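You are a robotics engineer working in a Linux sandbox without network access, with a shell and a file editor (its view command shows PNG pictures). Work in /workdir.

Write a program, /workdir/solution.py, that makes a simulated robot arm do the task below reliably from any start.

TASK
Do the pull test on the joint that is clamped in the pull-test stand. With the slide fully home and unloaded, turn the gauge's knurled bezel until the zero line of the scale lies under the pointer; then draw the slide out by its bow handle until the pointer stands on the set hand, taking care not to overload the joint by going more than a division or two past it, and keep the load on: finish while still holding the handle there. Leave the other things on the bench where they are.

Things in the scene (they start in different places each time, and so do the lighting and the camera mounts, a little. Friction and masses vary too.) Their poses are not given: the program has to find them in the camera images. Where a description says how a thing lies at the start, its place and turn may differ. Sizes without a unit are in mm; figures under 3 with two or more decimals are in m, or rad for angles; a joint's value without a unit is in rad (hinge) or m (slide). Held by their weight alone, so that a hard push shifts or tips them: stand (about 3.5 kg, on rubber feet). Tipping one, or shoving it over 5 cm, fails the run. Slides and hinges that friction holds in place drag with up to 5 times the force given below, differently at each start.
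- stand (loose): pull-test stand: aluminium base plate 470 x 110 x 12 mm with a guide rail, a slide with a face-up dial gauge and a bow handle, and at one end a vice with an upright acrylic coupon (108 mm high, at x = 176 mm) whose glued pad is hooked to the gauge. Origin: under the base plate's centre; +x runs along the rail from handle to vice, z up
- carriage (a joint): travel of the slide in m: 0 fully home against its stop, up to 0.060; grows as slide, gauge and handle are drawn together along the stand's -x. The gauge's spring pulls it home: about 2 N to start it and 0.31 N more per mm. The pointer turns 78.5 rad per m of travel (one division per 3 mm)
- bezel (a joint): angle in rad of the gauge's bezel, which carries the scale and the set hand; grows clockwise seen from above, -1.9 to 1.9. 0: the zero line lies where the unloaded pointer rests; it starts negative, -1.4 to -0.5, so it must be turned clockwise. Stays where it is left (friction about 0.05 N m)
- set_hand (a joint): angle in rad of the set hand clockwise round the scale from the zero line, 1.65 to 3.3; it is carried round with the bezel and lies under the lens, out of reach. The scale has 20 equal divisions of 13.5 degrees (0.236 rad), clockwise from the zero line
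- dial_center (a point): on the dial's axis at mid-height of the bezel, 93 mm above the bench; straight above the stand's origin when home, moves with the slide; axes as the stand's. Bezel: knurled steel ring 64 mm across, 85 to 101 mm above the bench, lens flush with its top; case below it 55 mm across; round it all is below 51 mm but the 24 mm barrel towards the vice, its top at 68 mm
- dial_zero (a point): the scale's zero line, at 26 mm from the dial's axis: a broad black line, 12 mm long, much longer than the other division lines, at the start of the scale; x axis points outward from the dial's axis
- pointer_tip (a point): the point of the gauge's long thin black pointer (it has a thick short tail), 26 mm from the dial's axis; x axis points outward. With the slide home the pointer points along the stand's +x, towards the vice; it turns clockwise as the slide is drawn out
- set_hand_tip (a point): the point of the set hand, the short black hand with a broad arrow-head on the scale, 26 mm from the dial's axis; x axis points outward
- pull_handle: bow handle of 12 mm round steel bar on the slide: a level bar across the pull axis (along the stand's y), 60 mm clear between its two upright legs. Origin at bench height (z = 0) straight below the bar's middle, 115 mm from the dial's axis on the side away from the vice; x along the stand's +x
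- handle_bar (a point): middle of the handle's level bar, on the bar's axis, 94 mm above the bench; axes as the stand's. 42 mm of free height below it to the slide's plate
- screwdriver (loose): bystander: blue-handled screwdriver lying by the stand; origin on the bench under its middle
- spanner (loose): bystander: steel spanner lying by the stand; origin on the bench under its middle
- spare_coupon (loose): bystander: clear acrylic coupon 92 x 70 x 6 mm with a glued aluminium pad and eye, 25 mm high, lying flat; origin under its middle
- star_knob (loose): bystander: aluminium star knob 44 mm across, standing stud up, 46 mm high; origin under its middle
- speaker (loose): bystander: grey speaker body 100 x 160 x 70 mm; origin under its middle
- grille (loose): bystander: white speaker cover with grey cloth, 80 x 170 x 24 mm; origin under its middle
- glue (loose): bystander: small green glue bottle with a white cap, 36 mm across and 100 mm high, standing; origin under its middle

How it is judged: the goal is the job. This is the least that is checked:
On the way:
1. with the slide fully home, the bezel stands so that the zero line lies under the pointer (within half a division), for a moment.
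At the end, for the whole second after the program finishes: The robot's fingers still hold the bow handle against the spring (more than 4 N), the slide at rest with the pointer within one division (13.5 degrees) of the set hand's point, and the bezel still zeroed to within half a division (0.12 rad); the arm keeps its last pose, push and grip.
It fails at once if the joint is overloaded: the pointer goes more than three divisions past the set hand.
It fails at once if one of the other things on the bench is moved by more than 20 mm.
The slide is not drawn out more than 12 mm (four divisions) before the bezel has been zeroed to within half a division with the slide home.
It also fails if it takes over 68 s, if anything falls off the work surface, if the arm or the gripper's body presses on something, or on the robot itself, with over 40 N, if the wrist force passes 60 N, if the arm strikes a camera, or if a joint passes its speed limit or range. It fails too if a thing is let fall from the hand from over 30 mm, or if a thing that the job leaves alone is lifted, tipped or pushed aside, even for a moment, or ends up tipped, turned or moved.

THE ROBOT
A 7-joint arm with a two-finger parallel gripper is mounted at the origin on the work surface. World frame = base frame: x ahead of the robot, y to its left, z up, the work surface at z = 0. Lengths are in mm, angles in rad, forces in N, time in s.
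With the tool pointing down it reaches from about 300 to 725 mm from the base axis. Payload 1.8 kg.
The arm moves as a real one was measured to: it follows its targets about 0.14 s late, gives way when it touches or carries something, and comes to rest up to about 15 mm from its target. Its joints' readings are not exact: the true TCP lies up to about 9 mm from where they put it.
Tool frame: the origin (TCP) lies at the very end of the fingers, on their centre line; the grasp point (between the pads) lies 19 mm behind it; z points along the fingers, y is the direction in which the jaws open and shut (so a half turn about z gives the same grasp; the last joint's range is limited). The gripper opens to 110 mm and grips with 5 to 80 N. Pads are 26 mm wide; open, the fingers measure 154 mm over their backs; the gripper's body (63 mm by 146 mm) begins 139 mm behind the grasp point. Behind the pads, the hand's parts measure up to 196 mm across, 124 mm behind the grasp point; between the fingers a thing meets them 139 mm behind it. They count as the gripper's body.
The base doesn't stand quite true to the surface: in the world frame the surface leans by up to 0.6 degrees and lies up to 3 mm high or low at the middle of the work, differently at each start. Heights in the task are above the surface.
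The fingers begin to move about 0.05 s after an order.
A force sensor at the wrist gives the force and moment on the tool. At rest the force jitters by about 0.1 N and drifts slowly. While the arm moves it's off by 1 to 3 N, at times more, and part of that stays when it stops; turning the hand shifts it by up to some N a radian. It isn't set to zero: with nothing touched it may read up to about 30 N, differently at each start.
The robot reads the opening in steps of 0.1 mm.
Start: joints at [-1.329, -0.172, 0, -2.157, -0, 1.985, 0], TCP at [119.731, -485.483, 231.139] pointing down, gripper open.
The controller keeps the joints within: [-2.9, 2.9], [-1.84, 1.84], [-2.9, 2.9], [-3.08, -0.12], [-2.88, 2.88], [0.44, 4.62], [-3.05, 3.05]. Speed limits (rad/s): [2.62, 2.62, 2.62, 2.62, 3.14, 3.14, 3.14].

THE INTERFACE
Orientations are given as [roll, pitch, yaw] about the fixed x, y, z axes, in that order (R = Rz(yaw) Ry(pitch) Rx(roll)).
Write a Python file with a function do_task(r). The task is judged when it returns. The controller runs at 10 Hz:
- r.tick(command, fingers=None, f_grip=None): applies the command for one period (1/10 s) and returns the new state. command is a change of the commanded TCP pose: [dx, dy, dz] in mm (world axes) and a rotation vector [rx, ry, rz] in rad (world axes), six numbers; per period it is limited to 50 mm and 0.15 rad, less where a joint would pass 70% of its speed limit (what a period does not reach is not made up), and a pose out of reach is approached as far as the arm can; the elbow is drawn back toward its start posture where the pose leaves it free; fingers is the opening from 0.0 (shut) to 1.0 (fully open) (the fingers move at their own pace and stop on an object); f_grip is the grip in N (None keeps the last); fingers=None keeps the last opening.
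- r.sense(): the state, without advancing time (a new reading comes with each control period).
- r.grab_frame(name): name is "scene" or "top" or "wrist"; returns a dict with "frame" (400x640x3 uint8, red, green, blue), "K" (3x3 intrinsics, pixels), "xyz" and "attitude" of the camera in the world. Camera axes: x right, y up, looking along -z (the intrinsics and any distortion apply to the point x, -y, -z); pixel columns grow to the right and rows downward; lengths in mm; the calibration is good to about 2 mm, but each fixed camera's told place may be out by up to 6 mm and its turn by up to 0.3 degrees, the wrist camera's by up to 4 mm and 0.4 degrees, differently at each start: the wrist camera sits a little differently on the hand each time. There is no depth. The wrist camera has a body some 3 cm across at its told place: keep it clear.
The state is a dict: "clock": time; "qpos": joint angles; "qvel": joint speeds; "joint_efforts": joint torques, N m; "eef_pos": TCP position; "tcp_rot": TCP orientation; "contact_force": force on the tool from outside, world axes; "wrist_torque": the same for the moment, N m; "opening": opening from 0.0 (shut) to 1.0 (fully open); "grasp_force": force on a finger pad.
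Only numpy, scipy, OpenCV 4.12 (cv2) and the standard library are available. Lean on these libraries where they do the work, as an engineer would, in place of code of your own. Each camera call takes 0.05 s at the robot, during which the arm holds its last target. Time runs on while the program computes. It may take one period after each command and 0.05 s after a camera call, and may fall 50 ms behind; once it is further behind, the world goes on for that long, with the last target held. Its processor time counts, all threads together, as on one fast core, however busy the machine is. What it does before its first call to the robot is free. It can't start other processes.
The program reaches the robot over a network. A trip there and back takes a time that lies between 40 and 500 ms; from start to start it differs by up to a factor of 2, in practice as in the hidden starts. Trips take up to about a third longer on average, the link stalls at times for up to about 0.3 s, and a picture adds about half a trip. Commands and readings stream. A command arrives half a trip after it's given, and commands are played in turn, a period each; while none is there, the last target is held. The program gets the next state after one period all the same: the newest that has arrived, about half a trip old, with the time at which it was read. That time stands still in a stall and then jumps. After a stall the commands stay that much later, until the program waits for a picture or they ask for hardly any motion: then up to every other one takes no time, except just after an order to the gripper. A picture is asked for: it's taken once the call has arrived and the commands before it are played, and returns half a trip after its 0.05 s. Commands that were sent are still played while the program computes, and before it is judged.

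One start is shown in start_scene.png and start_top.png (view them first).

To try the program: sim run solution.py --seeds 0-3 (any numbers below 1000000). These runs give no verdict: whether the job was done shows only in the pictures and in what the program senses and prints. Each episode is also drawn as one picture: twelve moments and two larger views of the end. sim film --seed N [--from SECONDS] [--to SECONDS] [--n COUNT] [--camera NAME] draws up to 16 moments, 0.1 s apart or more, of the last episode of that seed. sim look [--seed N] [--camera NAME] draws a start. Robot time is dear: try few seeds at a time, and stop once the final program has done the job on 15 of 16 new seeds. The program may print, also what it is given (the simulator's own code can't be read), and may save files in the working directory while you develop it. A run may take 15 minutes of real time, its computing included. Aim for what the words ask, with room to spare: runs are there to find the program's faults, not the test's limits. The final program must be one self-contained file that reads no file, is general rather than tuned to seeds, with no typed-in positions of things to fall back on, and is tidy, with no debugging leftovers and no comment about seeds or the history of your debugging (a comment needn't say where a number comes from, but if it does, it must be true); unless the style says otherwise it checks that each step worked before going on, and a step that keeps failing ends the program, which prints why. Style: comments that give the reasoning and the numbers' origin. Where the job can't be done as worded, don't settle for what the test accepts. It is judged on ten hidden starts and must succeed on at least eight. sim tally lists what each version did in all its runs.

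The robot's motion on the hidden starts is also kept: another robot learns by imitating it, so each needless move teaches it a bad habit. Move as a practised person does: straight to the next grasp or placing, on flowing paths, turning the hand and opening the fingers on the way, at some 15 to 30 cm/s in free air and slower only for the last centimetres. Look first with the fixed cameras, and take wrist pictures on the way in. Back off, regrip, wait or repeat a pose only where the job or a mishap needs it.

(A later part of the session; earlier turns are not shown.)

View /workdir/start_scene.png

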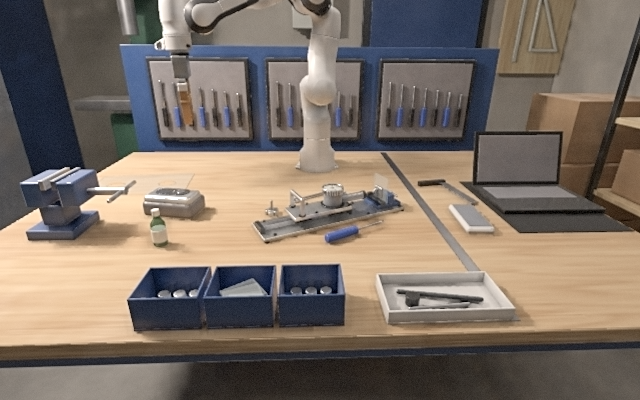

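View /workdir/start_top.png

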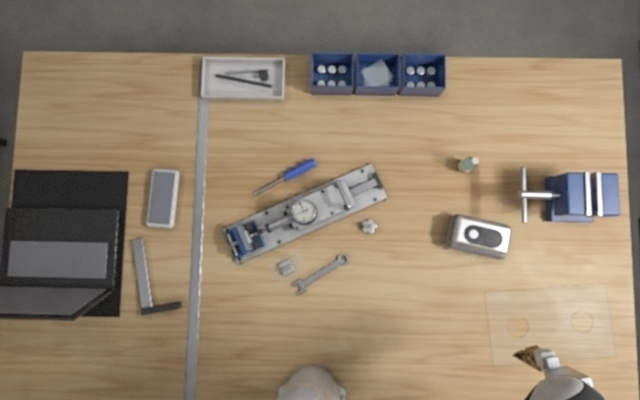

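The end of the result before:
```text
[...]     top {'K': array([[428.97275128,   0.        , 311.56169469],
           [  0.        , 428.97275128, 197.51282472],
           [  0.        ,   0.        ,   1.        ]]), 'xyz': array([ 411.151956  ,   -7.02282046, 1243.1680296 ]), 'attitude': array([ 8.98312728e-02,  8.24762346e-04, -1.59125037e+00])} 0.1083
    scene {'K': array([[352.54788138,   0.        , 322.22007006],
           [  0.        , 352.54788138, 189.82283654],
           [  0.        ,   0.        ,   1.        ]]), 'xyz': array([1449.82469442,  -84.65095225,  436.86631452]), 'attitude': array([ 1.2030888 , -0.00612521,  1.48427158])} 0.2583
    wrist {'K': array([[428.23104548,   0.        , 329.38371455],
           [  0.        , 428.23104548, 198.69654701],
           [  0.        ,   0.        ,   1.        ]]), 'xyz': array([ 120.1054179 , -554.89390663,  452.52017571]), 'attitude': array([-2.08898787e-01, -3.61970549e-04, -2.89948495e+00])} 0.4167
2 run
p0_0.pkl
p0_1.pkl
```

```bash
cd /workdir; cat > t1.py <<'E'
import pickle,cv2,numpy as np
o=[]
for k in (0,1):
    d=pickle.load(open(f'd/p0_{k}.pkl','rb'))
    t=d['top']['frame'][...,::-1]
    lab=cv2.cvtColor(t,cv2.COLOR_BGR2HSV)
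    o.append(np.hstack([cv2.resize(t[110:290,170:420],None,fx=3.556,fy=3.556,interpolation=cv2.INTER_CUBIC)[:640,:880]]))
    o.append(cv2.resize(d['wrist']['frame'][160:400,100:540,::-1],None,fx=2,fy=2,interpolation=cv2.INTER_CUBIC))
cv2.imwrite('m.png',np.hstack([np.vstack(o[:2]),np.vstack(o[2:])]))
E
python3 t1.py
```

View /workdir/m.png

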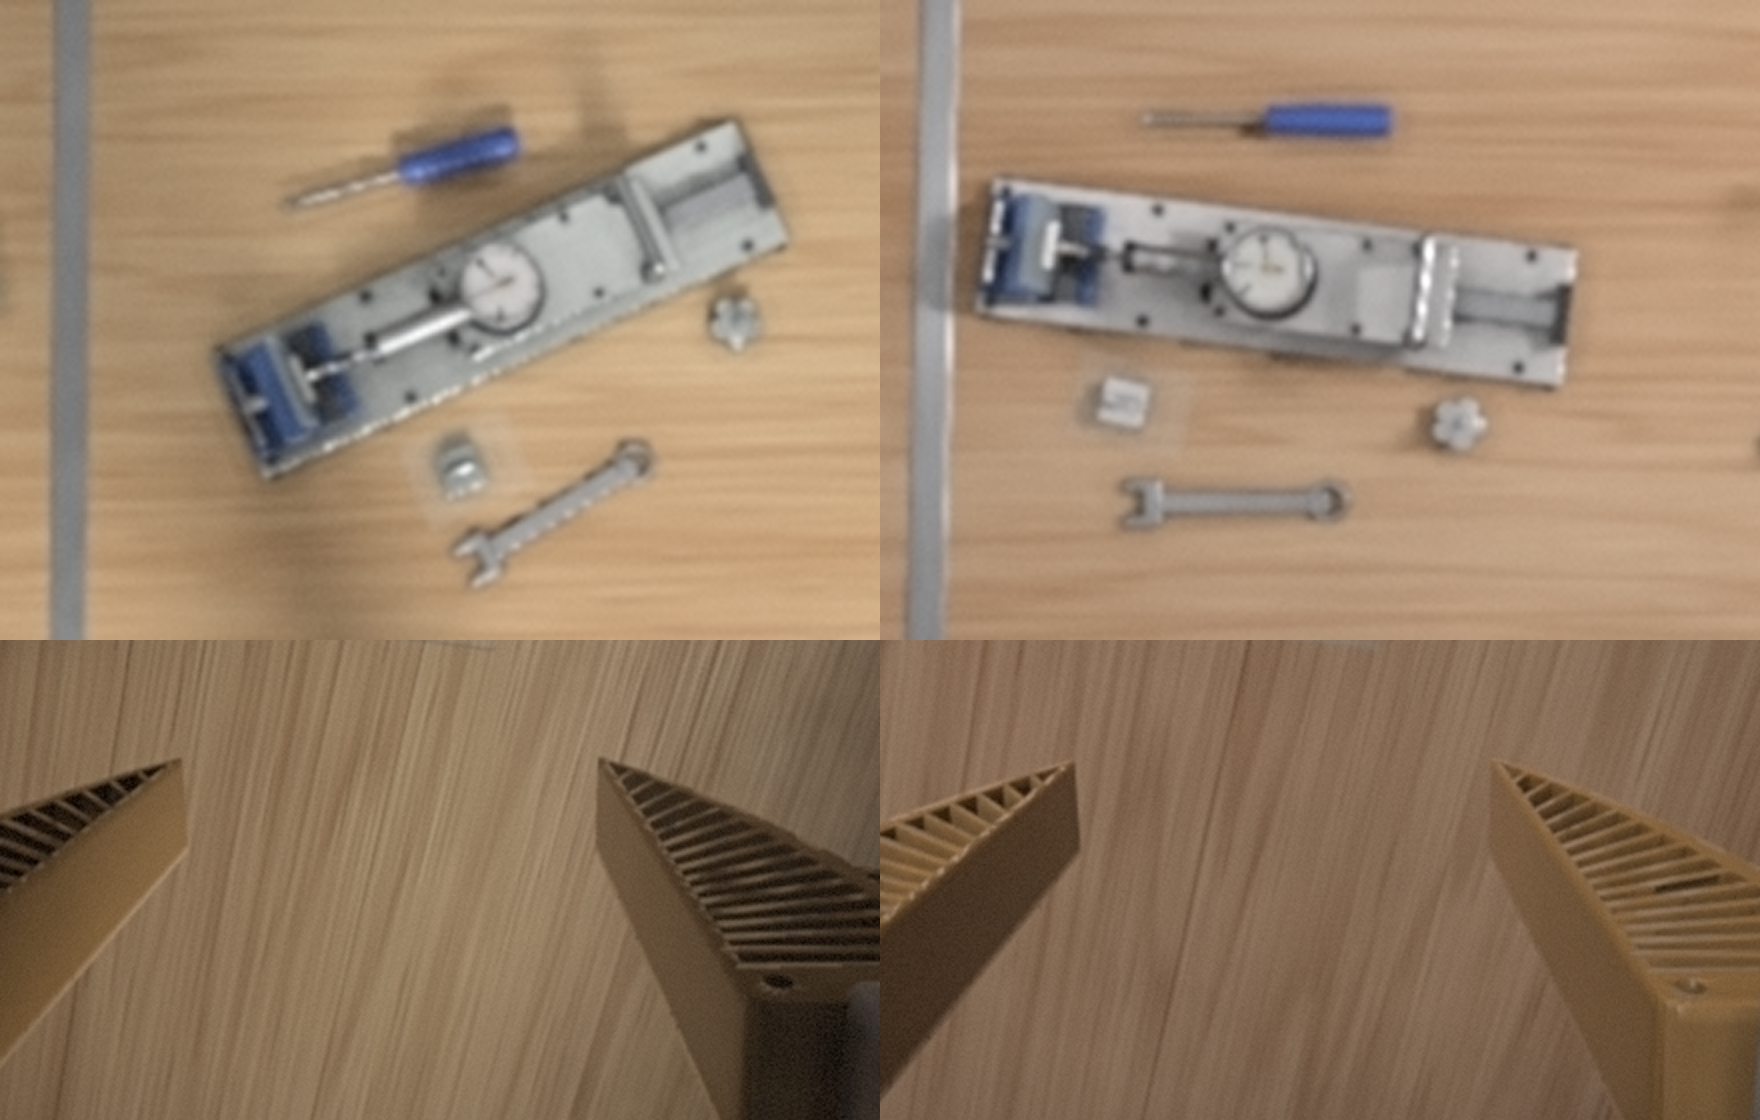

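```bash
cd /workdir; cat > lib.py <<'E'
import cv2, numpy as np
from scipy.optimize import minimize, least_squares
from scipy.ndimage import map_coordinates
from scipy.spatial.transform import Rotation as Rot
cv2.setNumThreads(1)
class View:
    def __init__(s, f):
        s.img=f['frame']; s.K=np.array(f['K']); s.pos=np.array(f['xyz'],float)
        s.R=Rot.from_euler('xyz',f['attitude']).as_matrix()@np.diag([1.,-1,-1])
    def project(s,P):
        q=(np.asarray(P)-s.pos)@s.R@s.K.T
        return q[...,:2]/q[...,2:]
    def plan(s,c,yaw,size,mm,img=None):
        w,h=size; ex=mm*np.array([np.cos(yaw),np.sin(yaw),0]); ey=mm*np.array([-np.sin(yaw),np.cos(yaw),0])
        o=np.asarray(c)-ex*(w-1)/2-ey*(h-1)/2-s.pos
        H=s.K@s.R.T@np.column_stack([ex,ey,o])
        return cv2.warpPerspective(s.img if img is None else img,H,size,flags=cv2.INTER_LINEAR|cv2.WARP_INVERSE_MAP)
def find_stand(v):
    rgb=cv2.GaussianBlur(v.img.astype(np.float32),(0,0),0.7)
    warm=(rgb[...,0]-rgb[...,2])/(rgb[...,0]+rgb[...,2]+10)
    c=np.array([520,0,12.])
    wood=np.median(v.plan(c,0,(50,80),10,warm))
    grey=np.clip((0.8*wood-warm)/(0.6*wood),0,1).astype(np.float32)
    blue=np.clip(-warm/0.15,0,1).astype(np.float32)
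    mm=5
    x,y=np.meshgrid((np.arange(103)-51)*mm,(np.arange(31)-15)*mm)
    plate=(abs(x)<=235)&(abs(y)<=55)
    T=(plate/plate.sum()-(~plate)/(~plate).sum()).astype(np.float32)
    best=(-9,)
    for yaw in np.radians(np.arange(0,180,4)):
        m=cv2.matchTemplate(v.plan(c,yaw,(200,130),mm,grey),T,cv2.TM_CCORR)
        _,sc,_,(i,j)=cv2.minMaxLoc(m)
        if sc>best[0]:
            d=Rot.from_euler('z',yaw).apply([(i+51-99.5)*mm,(j+15-64.5)*mm,0])
            best=(sc,*(c+d)[:2],yaw)
    def cost(p): return -float((v.plan([p[0],p[1],12],p[2]/200,(103,31),mm,grey)*T).sum())
    p0=np.array([best[1],best[2],best[3]*200])
    res=minimize(cost,p0,method='Nelder-Mead',options=dict(initial_simplex=np.vstack([p0,p0+4*np.eye(3)]),xatol=.2,fatol=1e-3))
    p=res.x; yaw=p[2]/200
    b=v.plan([p[0],p[1],30],yaw,(103,31),mm,blue)*plate
    a,bb=b[x>130].sum(),b[x<-130].sum()
    if bb>a: yaw+=np.pi
    return p[:2],yaw,-res.fun,a,bb
E
cat > t2.py <<'E'
from lib import *
import pickle,time
d=pickle.load(open('d/p0_0.pkl','rb'))
fs=[d['top'],pickle.load(open('d/p0_1.pkl','rb'))['top']]
for f in [f'pics/look_{i}.png' for i in range(1,7)]+['start_top.png']:
    fs.append(dict(d['top'],frame=cv2.imread(f)[...,::-1].copy()))
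o=[]
for f in fs:
    v=View(f);t=time.process_time();r=find_stand(v);print(r,time.process_time()-t)
    im=v.plan([*r[0],12],r[1],(560,180),1.)
    cv2.rectangle(im,(45,35),(515,145),(255,0,0),1)
    o.append(im)
cv2.imwrite('m.png',np.vstack([np.hstack(o[i:i+3]) for i in (0,3,6)])[...,::-1])
E
python3 t2.py
```

View /workdir/m.png

```text
(array([534.60445514,  -6.07711776]), np.float64(1.97559204952396), np.float64(0.9349459409713745), np.float32(207.53336), np.float32(6.263506)) 0.02995307799999991
(array([553.71473552,  64.50969856]), np.float64(1.44020123568574), np.float64(0.9288256168365479), np.float32(145.99426), np.float32(1.8195194)) 0.025005130000000042
(array([549.55800224,  80.33430492]), np.float64(1.4266451419652122), np.float64(0.9338135719299316), np.float32(151.46622), np.float32(1.874572)) 0.02642137
(array([534.61583889,  -6.13658354]), np.float64(1.976126443849842), np.float64(0.9349631667137146), np.float32(207.32193), np.float32(6.0148487)) 0.026379249999999965
(array([611.06013272, -17.1592815 ]), np.float64(1.1643861531498125), np.float64(0.9239166975021362), np.float32(155.831), np.float32(11.5547085)) 0.02676664900000003
(array([ 574.45281407, -110.54549707]), np.float64(1.6026541333285127), np.float64(0.9286338090896606), np.float32(173.65973), np.float32(7.084282)) 0.026229990000000036
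(array([573.9020635 , -57.98889425]), np.float64(1.157232163424905), np.float64(0.9254271984100342), np.float32(146.94405), np.float32(1.859673)) 0.027281710000000015
(array([504.09476558, 132.23518181]), np.float64(1.3725527888375009), np.float64(0.871727705001831), np.float32(190.97443), np.float32(35.257423)) 0.026913919999999925
(array([477.9534825 ,  12.61932208]), np.float64(1.9674237256664902), np.float64(0.9407679438591003), np.float32(176.20886), np.float32(4.743964)) 0.027366930000000123
```

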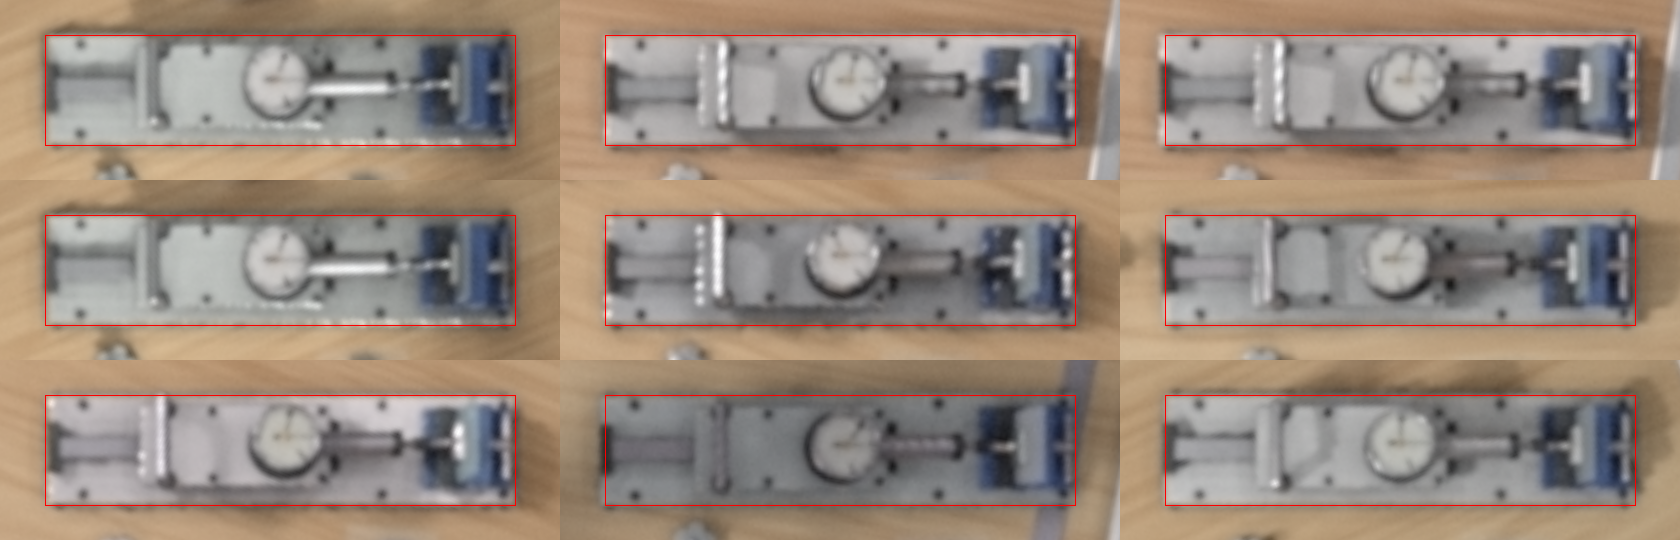

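```bash
cd /workdir; cat lib.py > probe1.py; cat >> probe1.py <<'E'
import pickle
def do_task(r):
    log=[];pics=[]
    s=r.sense()
    S=dict(p=np.array(s['eef_pos']),R=Rot.from_euler('xyz',s['tcp_rot']))
    def pic(n='wrist'):
        f=r.grab_frame(n); pics.append((n,f,r.sense())); return f
    def tick(p,R,fingers=None):
        s=r.tick(np.r_[p-S['p'],(R*S['R'].inv()).as_rotvec()],fingers)
        S['p']=p;S['R']=R; log.append((p,R.as_euler('xyz'),s)); return s
    cur=dict(yaw=s['tcp_rot'][2],tilt=0)
    def move(p,yaw,n,tilt=0,fingers=None):
        p0=S['p'];y0=cur['yaw'];t0=cur['tilt']
        for k in range(1,n+1):
            u=k/n;u=u*u*(3-2*u)
            tick(p0+(p-p0)*u,Rot.from_euler('xyz',[np.pi+t0+(tilt-t0)*u,0,y0+(yaw-y0)*u]),fingers)
        cur.update(yaw=yaw,tilt=tilt)
    def hold(n):
        for _ in range(n): tick(S['p'],S['R'])
    xy,yaw,*_=find_stand(View(pic('top'))); pic()
    print(xy,yaw)
    hy=yaw-np.pi/2
    ex=np.array([np.cos(yaw),np.sin(yaw),0])
    move(np.r_[xy,170],hy+0.9,36); pic(); hold(5); pic()
    move(np.r_[xy,125],hy+0.9,6); pic();hold(4); pic()
    move(np.r_[xy,90],hy+0.9,6);hold(4); pic()
    move(np.r_[xy,90],hy,12);hold(4); pic()
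    move(np.r_[xy,130],hy,5)
    move(np.r_[xy,130]-115*ex,hy,10,0.25,0.5);hold(4); pic()
    move(np.r_[xy,85]-115*ex,hy,8,0.25,0.5);hold(4); pic()
    pickle.dump((xy,yaw,log,pics),open(f'/workdir/d/p1_{int(xy[0])}.pkl','wb'))
E
sim run probe1.py --seeds 2-3; ls d pics
```

```text
seed 2: ran (14.57 s)
  peaks (forces smoothed over 0.04 s; joint_speed as a share of its limit): {'wrist_N': 1.65, 'joint_speed': 0.33}
  printed:
    [618.12200073 -28.72825472] 1.199136781821459
seed 3: ran (13.61 s)
  peaks (forces smoothed over 0.04 s; joint_speed as a share of its limit): {'wrist_N': 1.45, 'joint_speed': 0.34}
  printed:
    [562.03161243 -94.37900975] 1.6449968653817262
seed 2 drawn, picture: /workdir/pics/film_4_2.png
seed 3 drawn, picture: /workdir/pics/film_4_3.png
2 run
d:
p0_0.pkl
p0_1.pkl
p1_562.pkl
p1_618.pkl

pics:
film_4_2.png
film_4_3.png
look_1.png
look_2.png
look_3.png
look_4.png
look_5.png
look_6.png
look_7.png
look_8.png
```

```bash
cd /workdir; cat > t3.py <<'E'
from lib import *
import pickle
np.set_printoptions(precision=2,suppress=True,linewidth=200)
for n in (562,618):
    xy,yaw,log,pics=pickle.load(open(f'd/p1_{n}.pkl','rb'))
    ims=[f['frame'] for _,f,_ in pics[2:]]
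    cv2.imwrite(f'm{n}.png',np.vstack([np.hstack(ims[i:i+2]) for i in (0,2,4,6)])[...,::-1])
    for _,f,s in pics[1:]:
        R=Rot.from_euler('xyz',s['tcp_rot']); v=View(f)
        print(s['clock'],R.inv().apply(v.pos-s['eef_pos']),np.degrees((R.inv()*Rot.from_matrix(v.R)).as_euler('xyz')))
    if n==618:
      for p,e,s in log: print(s['clock'],p,s['eef_pos']-p,np.degrees((Rot.from_euler('xyz',s['tcp_rot'])*Rot.from_euler('xyz',e).inv()).as_rotvec()),s['contact_force'],round(s['opening'],2))
E
python3 t3.py
```

View /workdir/m562.png

View /workdir/m618.png

```text
0.25 [  67.7    16.26 -221.24] [-11.99   0.02  89.98]
4.0083 [  65.44   15.84 -221.66] [-12.02   0.02  90.46]
4.6667 [  67.57   16.32 -221.31] [-11.96   0.01  90.  ]
5.3917 [  67.65   15.87 -227.29] [-11.96   0.18  90.  ]
5.95 [  67.67   16.26 -221.32] [-11.96   0.    89.98]
7.0833 [  67.65   16.27 -221.29] [-11.96   0.    89.99]
8.825 [  67.72   16.17 -221.24] [-11.99   0.02  89.95]
10.85 [  67.11   17.2  -221.21] [-12.01   0.06  90.08]
12.2833 [  67.68   16.25 -221.18] [-12.02   0.06  89.99]
0.45 [  67.7    16.26 -221.24] [-11.99   0.02  89.98]
4.2833 [  64.35   16.61 -221.91] [-11.97   0.08  90.44]
5.0667 [  67.52   16.34 -221.42] [-11.92  -0.07  90.02]
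5.8917 [  67.19   15.91 -230.54] [-11.81   0.17  89.99]
6.5083 [  67.64   16.29 -221.42] [-11.94  -0.06  90.01]
7.75 [  67.62   16.33 -221.32] [-11.98   0.    89.99]
9.5833 [  67.71   16.2  -221.23] [-11.99   0.02  89.94]
11.7833 [  67.73   17.52 -221.5 ] [-11.97   0.05  90.09]
13.2083 [  67.68   16.25 -221.21] [-12.     0.05  89.98]
0.55 [ 120.84 -484.31  231.12] [-1.14 -1.04  0.14] [-0.02 -0.   -0.24] [-0.18 -1.73 -6.37] 1.0
0.65 [ 124.15 -481.28  230.71] [-4.45 -4.07  0.55] [-0.02 -0.   -0.95] [-0.17 -1.77 -6.52] 1.0
0.75 [ 129.51 -476.36  230.05] [-9.64 -8.93  1.19] [-0.02 -0.   -2.07] [-0.33 -1.87 -6.62] 1.0
0.8417 [ 136.8  -469.69  229.16] [-15.74 -15.     1.76] [ 0.01  0.03 -3.48] [-0.51 -1.83 -6.32] 1.0
0.9417 [ 145.88 -461.37  228.04] [-21.25 -21.25   1.63] [ 0.14  0.12 -4.86] [-1.36 -2.02 -5.99] 1.0
1.0417 [ 156.63 -451.52  226.72] [-25.76 -27.27   0.74] [ 0.38  0.27 -6.01] [-1.12 -2.22 -5.75] 1.0
1.15 [ 168.91 -440.27  225.21] [-28.91 -31.93  -0.45] [ 0.66  0.5  -6.84] [-0.84 -3.05 -5.16] 1.0
1.25 [ 182.61 -427.72  223.53] [-32.56 -36.02  -0.7 ] [ 0.84  0.73 -7.68] [-0.71 -2.77 -7.49] 1.0
1.35 [ 197.59 -414.    221.69] [-36.25 -39.45  -0.12] [ 0.9   0.98 -8.43] [-1.78 -2.47 -8.21] 1.0
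1.4417 [ 213.72 -399.22  219.7 ] [-40.68 -43.55   0.96] [ 0.84  1.16 -9.35] [-0.69 -1.67 -7.89] 1.0
1.5333 [ 230.87 -383.51  217.59] [-44.57 -47.28   2.06] [  0.78   1.22 -10.27] [ 0.12 -1.22 -8.81] 1.0
1.65 [ 248.93 -366.97  215.38] [-44.11 -46.96   2.57] [  0.71   1.23 -10.31] [-0.74 -1.69 -6.77] 1.0
1.7417 [ 267.75 -349.72  213.06] [-47.37 -49.93   3.2 ] [  0.65   1.24 -11.12] [-0.94 -2.75 -6.82] 1.0
1.85 [ 287.21 -331.89  210.67] [-47.46 -49.92   3.3 ] [  0.58   1.24 -11.25] [ 0.05 -1.52 -7.34] 1.0
1.95 [ 307.19 -313.59  208.21] [-48.78 -50.95   3.46] [  0.51   1.24 -11.61] [-2.61 -1.67 -6.51] 1.0
2.0417 [ 327.55 -294.93  205.71] [-51.51 -53.2    3.79] [  0.42   1.24 -12.25] [-0.32 -2.07 -6.02] 1.0
2.15 [ 348.17 -276.04  203.18] [-50.75 -52.14   3.68] [  0.31   1.22 -12.12] [-0.68 -2.02 -7.35] 1.0
2.25 [ 368.91 -257.04  200.63] [-51.56 -52.26   3.97] [  0.16   1.17 -12.28] [-1.31 -2.93 -6.47] 1.0
2.35 [ 389.66 -238.03  198.08] [-52.88 -51.74   5.07] [ -0.08   1.06 -12.36] [ 0.09 -0.49 -6.54] 1.0
2.4333 [ 410.28 -219.14  195.54] [-57.82 -54.07   7.15] [ -0.37   0.92 -13.12] [-1.19 -1.42 -5.83] 1.0
2.55 [ 430.64 -200.49  193.04] [-56.98 -49.52   8.35] [ -0.84   0.64 -12.34] [-1.39 -2.09 -4.97] 1.0
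2.65 [ 450.62 -182.19  190.59] [-59.52 -47.9    7.85] [ -1.15   0.45 -12.22] [-0.43 -0.79 -7.64] 1.0
2.75 [ 470.08 -164.36  188.19] [-60.83 -45.87   7.07] [ -1.2    0.27 -12.06] [-0.75 -0.05 -8.65] 1.0
2.8333 [ 488.9  -147.11  185.88] [-63.59 -46.77   7.13] [ -1.06   0.1  -12.56] [-1.79 -0.18 -8.32] 1.0
2.95 [ 506.96 -130.57  183.66] [-58.42 -40.53   6.63] [ -0.61  -0.15 -11.62] [-0.61 -2.07 -6.06] 1.0
3.05 [ 524.11 -114.85  181.55] [-56.12 -37.5    6.55] [ -0.21  -0.28 -11.28] [ 0.07 -3.1  -6.16] 1.0
3.15 [ 540.24 -100.08  179.57] [-54.12 -35.43   6.27] [ -0.06  -0.27 -10.88] [ 0.72 -1.82 -5.54] 1.0
3.2417 [555.22 -86.35 177.73] [-53.72 -35.12   5.99] [  0.    -0.22 -10.74] [ 0.07 -2.99 -7.25] 1.0
3.35 [568.92 -73.81 176.05] [-49.67 -32.08   5.29] [ 0.03 -0.23 -9.83] [ 0.79 -2.65 -5.45] 1.0
3.425 [581.2  -62.55 174.54] [-49.84 -32.93   5.2 ] [ 0.04 -0.29 -9.92] [-1.07 -1.36 -6.14] 1.0
3.5417 [591.95 -52.71 173.22] [-42.36 -27.36   4.02] [ 0.09 -0.45 -8.53] [ 2.09 -0.28 -6.25] 1.0
3.65 [601.03 -44.39 172.1 ] [-35.63 -22.47   2.8 ] [ 0.15 -0.64 -7.36] [ 0.17 -2.67 -6.57] 1.0
3.75 [608.32 -37.71 171.21] [-30.39 -17.89   1.63] [ 0.25 -0.69 -6.37] [-0.52 -0.89 -5.85] 1.0
3.85 [613.68 -32.8  170.55] [-25.14 -12.65   0.56] [ 0.36 -0.65 -5.29] [-0.91 -1.01 -4.78] 1.0
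3.95 [616.99 -29.77 170.14] [-19.54  -7.28  -0.38] [ 0.48 -0.6  -4.15] [ 0.79 -0.57 -6.1 ] 1.0
4.0333 [618.12 -28.73 170.  ] [-14.59  -2.96  -1.17] [ 0.56 -0.56 -3.16] [ 1.31 -1.42 -7.2 ] 1.0
4.3583 [618.12 -28.73 170.  ] [-3.17  4.86 -3.27] [ 0.73 -0.43 -1.09] [-0.36 -1.38 -6.77] 1.0
4.4833 [618.12 -28.73 170.  ] [-2.81  4.2  -3.16] [ 0.7  -0.4  -1.01] [-0.71 -1.08 -6.13] 1.0
4.5833 [618.12 -28.73 170.  ] [-2.68  3.17 -3.04] [ 0.62 -0.4  -0.98] [-0.47 -1.23 -6.21] 1.0
4.6667 [618.12 -28.73 170.  ] [-2.55  2.38 -3.11] [ 0.52 -0.39 -0.95] [-0.17 -1.3  -6.19] 1.0
4.7333 [618.12 -28.73 170.  ] [-2.49  1.96 -3.22] [ 0.44 -0.39 -0.93] [ 0.03 -1.37 -6.07] 1.0
5.1583 [618.12 -28.73 166.67] [-2.17  0.63 -0.45] [ 0.01 -0.34 -0.8 ] [-0.59 -1.19 -6.47] 1.0
5.2667 [618.12 -28.73 158.33] [-2.18  0.47  7.84] [-0.02 -0.33 -0.79] [-0.21 -1.26 -6.54] 1.0
5.3667 [618.12 -28.73 147.5 ] [-2.41 -0.07 17.92] [-0.08 -0.26 -0.79] [-0.6  -0.94 -6.43] 1.0
5.4333 [618.12 -28.73 136.67] [-2.89 -0.33 26.95] [-0.11 -0.1  -0.79] [-0.78 -0.83 -5.66] 1.0
5.5667 [618.12 -28.73 128.33] [-2.02 -0.26 27.19] [-0.07  0.1  -0.78] [-1.07 -0.56 -5.54] 1.0
5.6667 [618.12 -28.73 125.  ] [-0.76  0.08 20.21] [ 0.02  0.13 -0.78] [ 0.09 -1.8  -7.31] 1.0
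5.9917 [618.12 -28.73 125.  ] [-0.85  0.61 -3.5 ] [ 0.17  0.61 -0.77] [-0.3  -1.28 -7.04] 1.0
6.0917 [618.12 -28.73 125.  ] [-0.59  0.61 -3.51] [ 0.15  0.56 -0.77] [-0.68 -1.13 -6.52] 1.0
6.1917 [618.12 -28.73 125.  ] [-0.41  0.31 -3.57] [ 0.09  0.54 -0.74] [-0.53 -1.19 -6.23] 1.0
6.2917 [618.12 -28.73 125.  ] [-0.35 -0.19 -3.74] [-0.01  0.54 -0.72] [-0.35 -1.32 -6.56] 1.0
6.6167 [618.12 -28.73 122.41] [-0.3  -1.2  -1.64] [-0.29  0.55 -0.63] [-0.54 -1.53 -6.6 ] 1.0
6.7167 [618.12 -28.73 115.93] [-0.27 -1.24  4.81] [-0.31  0.55 -0.62] [-0.15 -1.14 -6.7 ] 1.0
6.8167 [618.12 -28.73 107.5 ] [-0.01 -1.65 13.18] [-0.37  0.51 -0.61] [ 0.25 -1.04 -6.13] 1.0
6.9083 [618.12 -28.73  99.07] [ 0.41 -2.14 20.63] [-0.45  0.39 -0.6 ] [-0.59 -1.2  -5.36] 1.0
7.0167 [618.12 -28.73  92.59] [ 0.48 -2.41 22.55] [-0.51  0.24 -0.59] [ 0.17 -1.28 -5.74] 1.0
7.1 [618.12 -28.73  90.  ] [ 0.2  -2.34 18.96] [-0.52  0.22 -0.58] [-0.22 -1.04 -5.56] 1.0
7.1917 [618.12 -28.73  90.  ] [-0.26 -2.17 10.9 ] [-0.51  0.27 -0.56] [ 0.22 -1.34 -6.54] 1.0
7.3167 [618.12 -28.73  90.  ] [-0.86 -2.14  1.58] [-0.5   0.44 -0.55] [-1.54 -1.69 -7.34] 1.0
7.3833 [618.12 -28.73  90.  ] [-0.96 -2.3  -1.24] [-0.52  0.52 -0.55] [-0.63 -1.19 -7.2 ] 1.0
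7.4917 [618.12 -28.73  90.  ] [-0.91 -2.77 -2.61] [-0.6   0.56 -0.52] [-0.38 -1.28 -6.59] 1.0
7.8583 [618.12 -28.73  90.  ] [-0.54 -3.04 -2.8 ] [-0.71  0.52  0.54] [-0.62 -1.42 -6.43] 1.0
7.9417 [618.12 -28.73  90.  ] [-0.54 -3.01 -2.81] [-0.69  0.53  3.32] [-0.38 -1.4  -6.61] 1.0
8.0583 [618.12 -28.73  90.  ] [-0.56 -2.88 -2.92] [-0.52  0.55  7.28] [-0.48 -1.19 -6.07] 1.0
8.1583 [618.12 -28.73  90.  ] [-0.58 -3.24 -3.07] [-0.37  0.56 11.13] [-0.28 -1.66 -6.18] 1.0
8.2583 [618.12 -28.73  90.  ] [-0.62 -3.77 -3.26] [-0.33  0.57 14.03] [-0.23 -1.16 -6.97] 1.0
8.3583 [618.12 -28.73  90.  ] [-0.64 -3.87 -3.46] [-0.34  0.59 16.12] [-0.91 -1.35 -6.54] 1.0
8.45 [618.12 -28.73  90.  ] [-0.63 -3.57 -3.63] [-0.34  0.61 17.78] [ 0.73 -2.53 -6.99] 1.0
8.55 [618.12 -28.73  90.  ] [-0.63 -3.23 -3.79] [-0.36  0.62 17.97] [ 0.66 -0.81 -6.98] 1.0
8.65 [618.12 -28.73  90.  ] [-0.63 -3.02 -3.92] [-0.38  0.63 17.13] [ 0.09 -1.75 -6.61] 1.0
8.7583 [618.12 -28.73  90.  ] [-0.63 -2.96 -4.02] [-0.41  0.63 14.8 ] [ 0.51 -1.12 -7.04] 1.0
8.85 [618.12 -28.73  90.  ] [-0.63 -3.01 -4.06] [-0.44  0.62 12.45] [-0.78 -1.62 -6.21] 1.0
8.95 [618.12 -28.73  90.  ] [-0.64 -3.08 -4.09] [-0.48  0.61  8.63] [-0.98 -1.56 -6.91] 1.0
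9.025 [618.12 -28.73  90.  ] [-0.64 -3.15 -4.09] [-0.5   0.6   5.75] [-0.83 -2.06 -6.7 ] 1.0
9.1583 [618.12 -28.73  90.  ] [-0.64 -3.25 -4.09] [-0.52  0.58  2.64] [ 0.02 -2.04 -7.11] 1.0
9.25 [618.12 -28.73  90.  ] [-0.63 -3.32 -4.08] [-0.51  0.58  1.79] [-0.   -1.34 -6.7 ] 1.0
9.3333 [618.12 -28.73  90.  ] [-0.64 -3.44 -4.09] [-0.5   0.58  1.45] [-0.13 -1.58 -6.66] 1.0
9.6167 [618.12 -28.73  94.16] [-0.63 -3.55 -8.23] [-0.5   0.57  1.18] [-0.26 -1.54 -6.62] 1.0
9.7833 [618.12 -28.73 104.08] [ -0.63  -3.55 -18.15] [-0.5   0.57  1.16] [-0.26 -1.52 -6.46] 1.0
9.8833 [618.12 -28.73 115.92] [ -0.63  -3.54 -29.99] [-0.5   0.57  1.16] [-0.14 -1.4  -6.51] 1.0
9.975 [618.12 -28.73 125.84] [ -0.46  -3.56 -39.69] [-0.5   0.55  1.15] [-0.18 -1.9  -6.78] 1.0
10.075 [618.12 -28.73 130.  ] [  1.18  -3.63 -40.92] [-0.51  0.31  1.14] [-0.21 -1.94 -7.22] 1.0
10.1667 [616.95 -31.73 130.  ] [  3.45  -0.7  -34.06] [-0.9   0.34  1.12] [ 0.15 -1.91 -7.07] 1.0
10.275 [613.78 -39.87 130.  ] [  7.48   7.38 -22.13] [-1.92  0.63  1.11] [ 0.09 -2.25 -6.68] 1.0
10.375 [609.1  -51.87 130.  ] [ 12.82  19.3  -11.79] [-3.43  0.98  1.08] [-0.8  -1.72 -5.46] 0.96
10.475 [603.42 -66.44 130.  ] [18.72 33.45 -5.88] [-5.08  1.43  0.8 ] [-0.66 -0.9  -6.36] 0.65
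10.575 [597.24 -82.3  130.  ] [25.09 46.71 -3.98] [-6.5   2.04  0.19] [ 0.36  0.19 -6.55] 0.52
10.675 [591.06 -98.16 130.  ] [28.69 55.67 -4.85] [-7.26  2.87  0.01] [ 1.12  0.96 -7.35] 0.5
10.7833 [ 585.38 -112.73  130.  ] [29.65 55.7  -6.65] [-7.22  3.34 -0.02] [ 0.21 -0.81 -6.27] 0.5
10.875 [ 580.7  -124.73  130.  ] [28.96 51.03 -7.73] [-6.93  3.46 -0.08] [-0.77 -0.95 -5.29] 0.5
10.975 [ 577.53 -132.88  130.  ] [24.89 39.6  -8.06] [-5.95  3.23 -0.16] [ 0.26 -0.81 -5.86] 0.5
11.0833 [ 576.36 -135.88  130.  ] [18.18 22.91 -7.71] [-4.31  2.58 -0.27] [-1.04 -2.57 -5.57] 0.5
11.1833 [ 576.36 -135.88  130.  ] [12.39  7.8  -7.35] [-2.83  1.78 -0.38] [-0.53 -2.69 -6.46] 0.5
11.2667 [ 576.36 -135.88  130.  ] [ 8.81 -1.64 -7.36] [-1.94  1.24 -0.46] [-0.81 -2.36 -6.88] 0.5
11.3833 [ 576.36 -135.88  130.  ] [ 5.84 -8.95 -7.76] [-1.3   0.84 -0.53] [-0.72 -3.44 -7.03] 0.5
11.4833 [ 576.36 -135.88  130.  ] [ 5.17 -9.88 -8.09] [-1.15  0.78 -0.53] [-0.4  -1.84 -6.59] 0.5
11.875 [ 576.36 -135.88  128.07] [ 6.63 -3.98 -6.02] [-1.02  0.73 -0.02] [ 0.14 -1.46 -6.36] 0.5
11.975 [ 576.36 -135.88  122.97] [ 6.57 -4.09 -0.94] [-1.02  0.73 -0.03] [ 0.26 -1.55 -6.21] 0.5
12.0833 [ 576.36 -135.88  115.76] [ 5.94 -4.    5.71] [-0.97  0.8  -0.05] [ 0.18 -1.38 -6.15] 0.5
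12.175 [ 576.36 -135.88  107.5 ] [ 4.36 -3.38 12.33] [-0.88  0.96 -0.07] [ 0.24 -1.28 -6.63] 0.5
12.2833 [ 576.36 -135.88   99.24] [ 2.58 -2.59 16.77] [-0.83  1.   -0.15] [-0.05 -2.08 -5.72] 0.5
12.3833 [ 576.36 -135.88   92.03] [ 0.86 -1.75 18.76] [-0.82  0.93 -0.19] [-0.43 -1.24 -5.85] 0.5
12.475 [ 576.36 -135.88   86.93] [-0.51 -1.09 17.72] [-0.83  0.89 -0.19] [-0.35 -2.28 -6.09] 0.5
12.5833 [ 576.36 -135.88   85.  ] [-1.56 -0.63 11.47] [-0.83  0.91 -0.19] [-0.22 -2.05 -7.01] 0.5
12.6833 [ 576.36 -135.88   85.  ] [-2.08 -0.49  4.54] [-0.82  0.99 -0.18] [-0.47 -1.49 -6.13] 0.5
12.7833 [ 576.36 -135.88   85.  ] [-2.24 -0.53 -0.09] [-0.81  1.08 -0.17] [ 0.33 -0.85 -6.76] 0.5
12.875 [ 576.36 -135.88   85.  ] [-2.14 -0.6  -1.96] [-0.79  1.12 -0.18] [-0.33 -1.16 -6.5 ] 0.5
12.9833 [ 576.36 -135.88   85.  ] [-1.94 -0.55 -2.13] [-0.76  1.09 -0.19] [-0.15 -1.81 -6.71] 0.5
```

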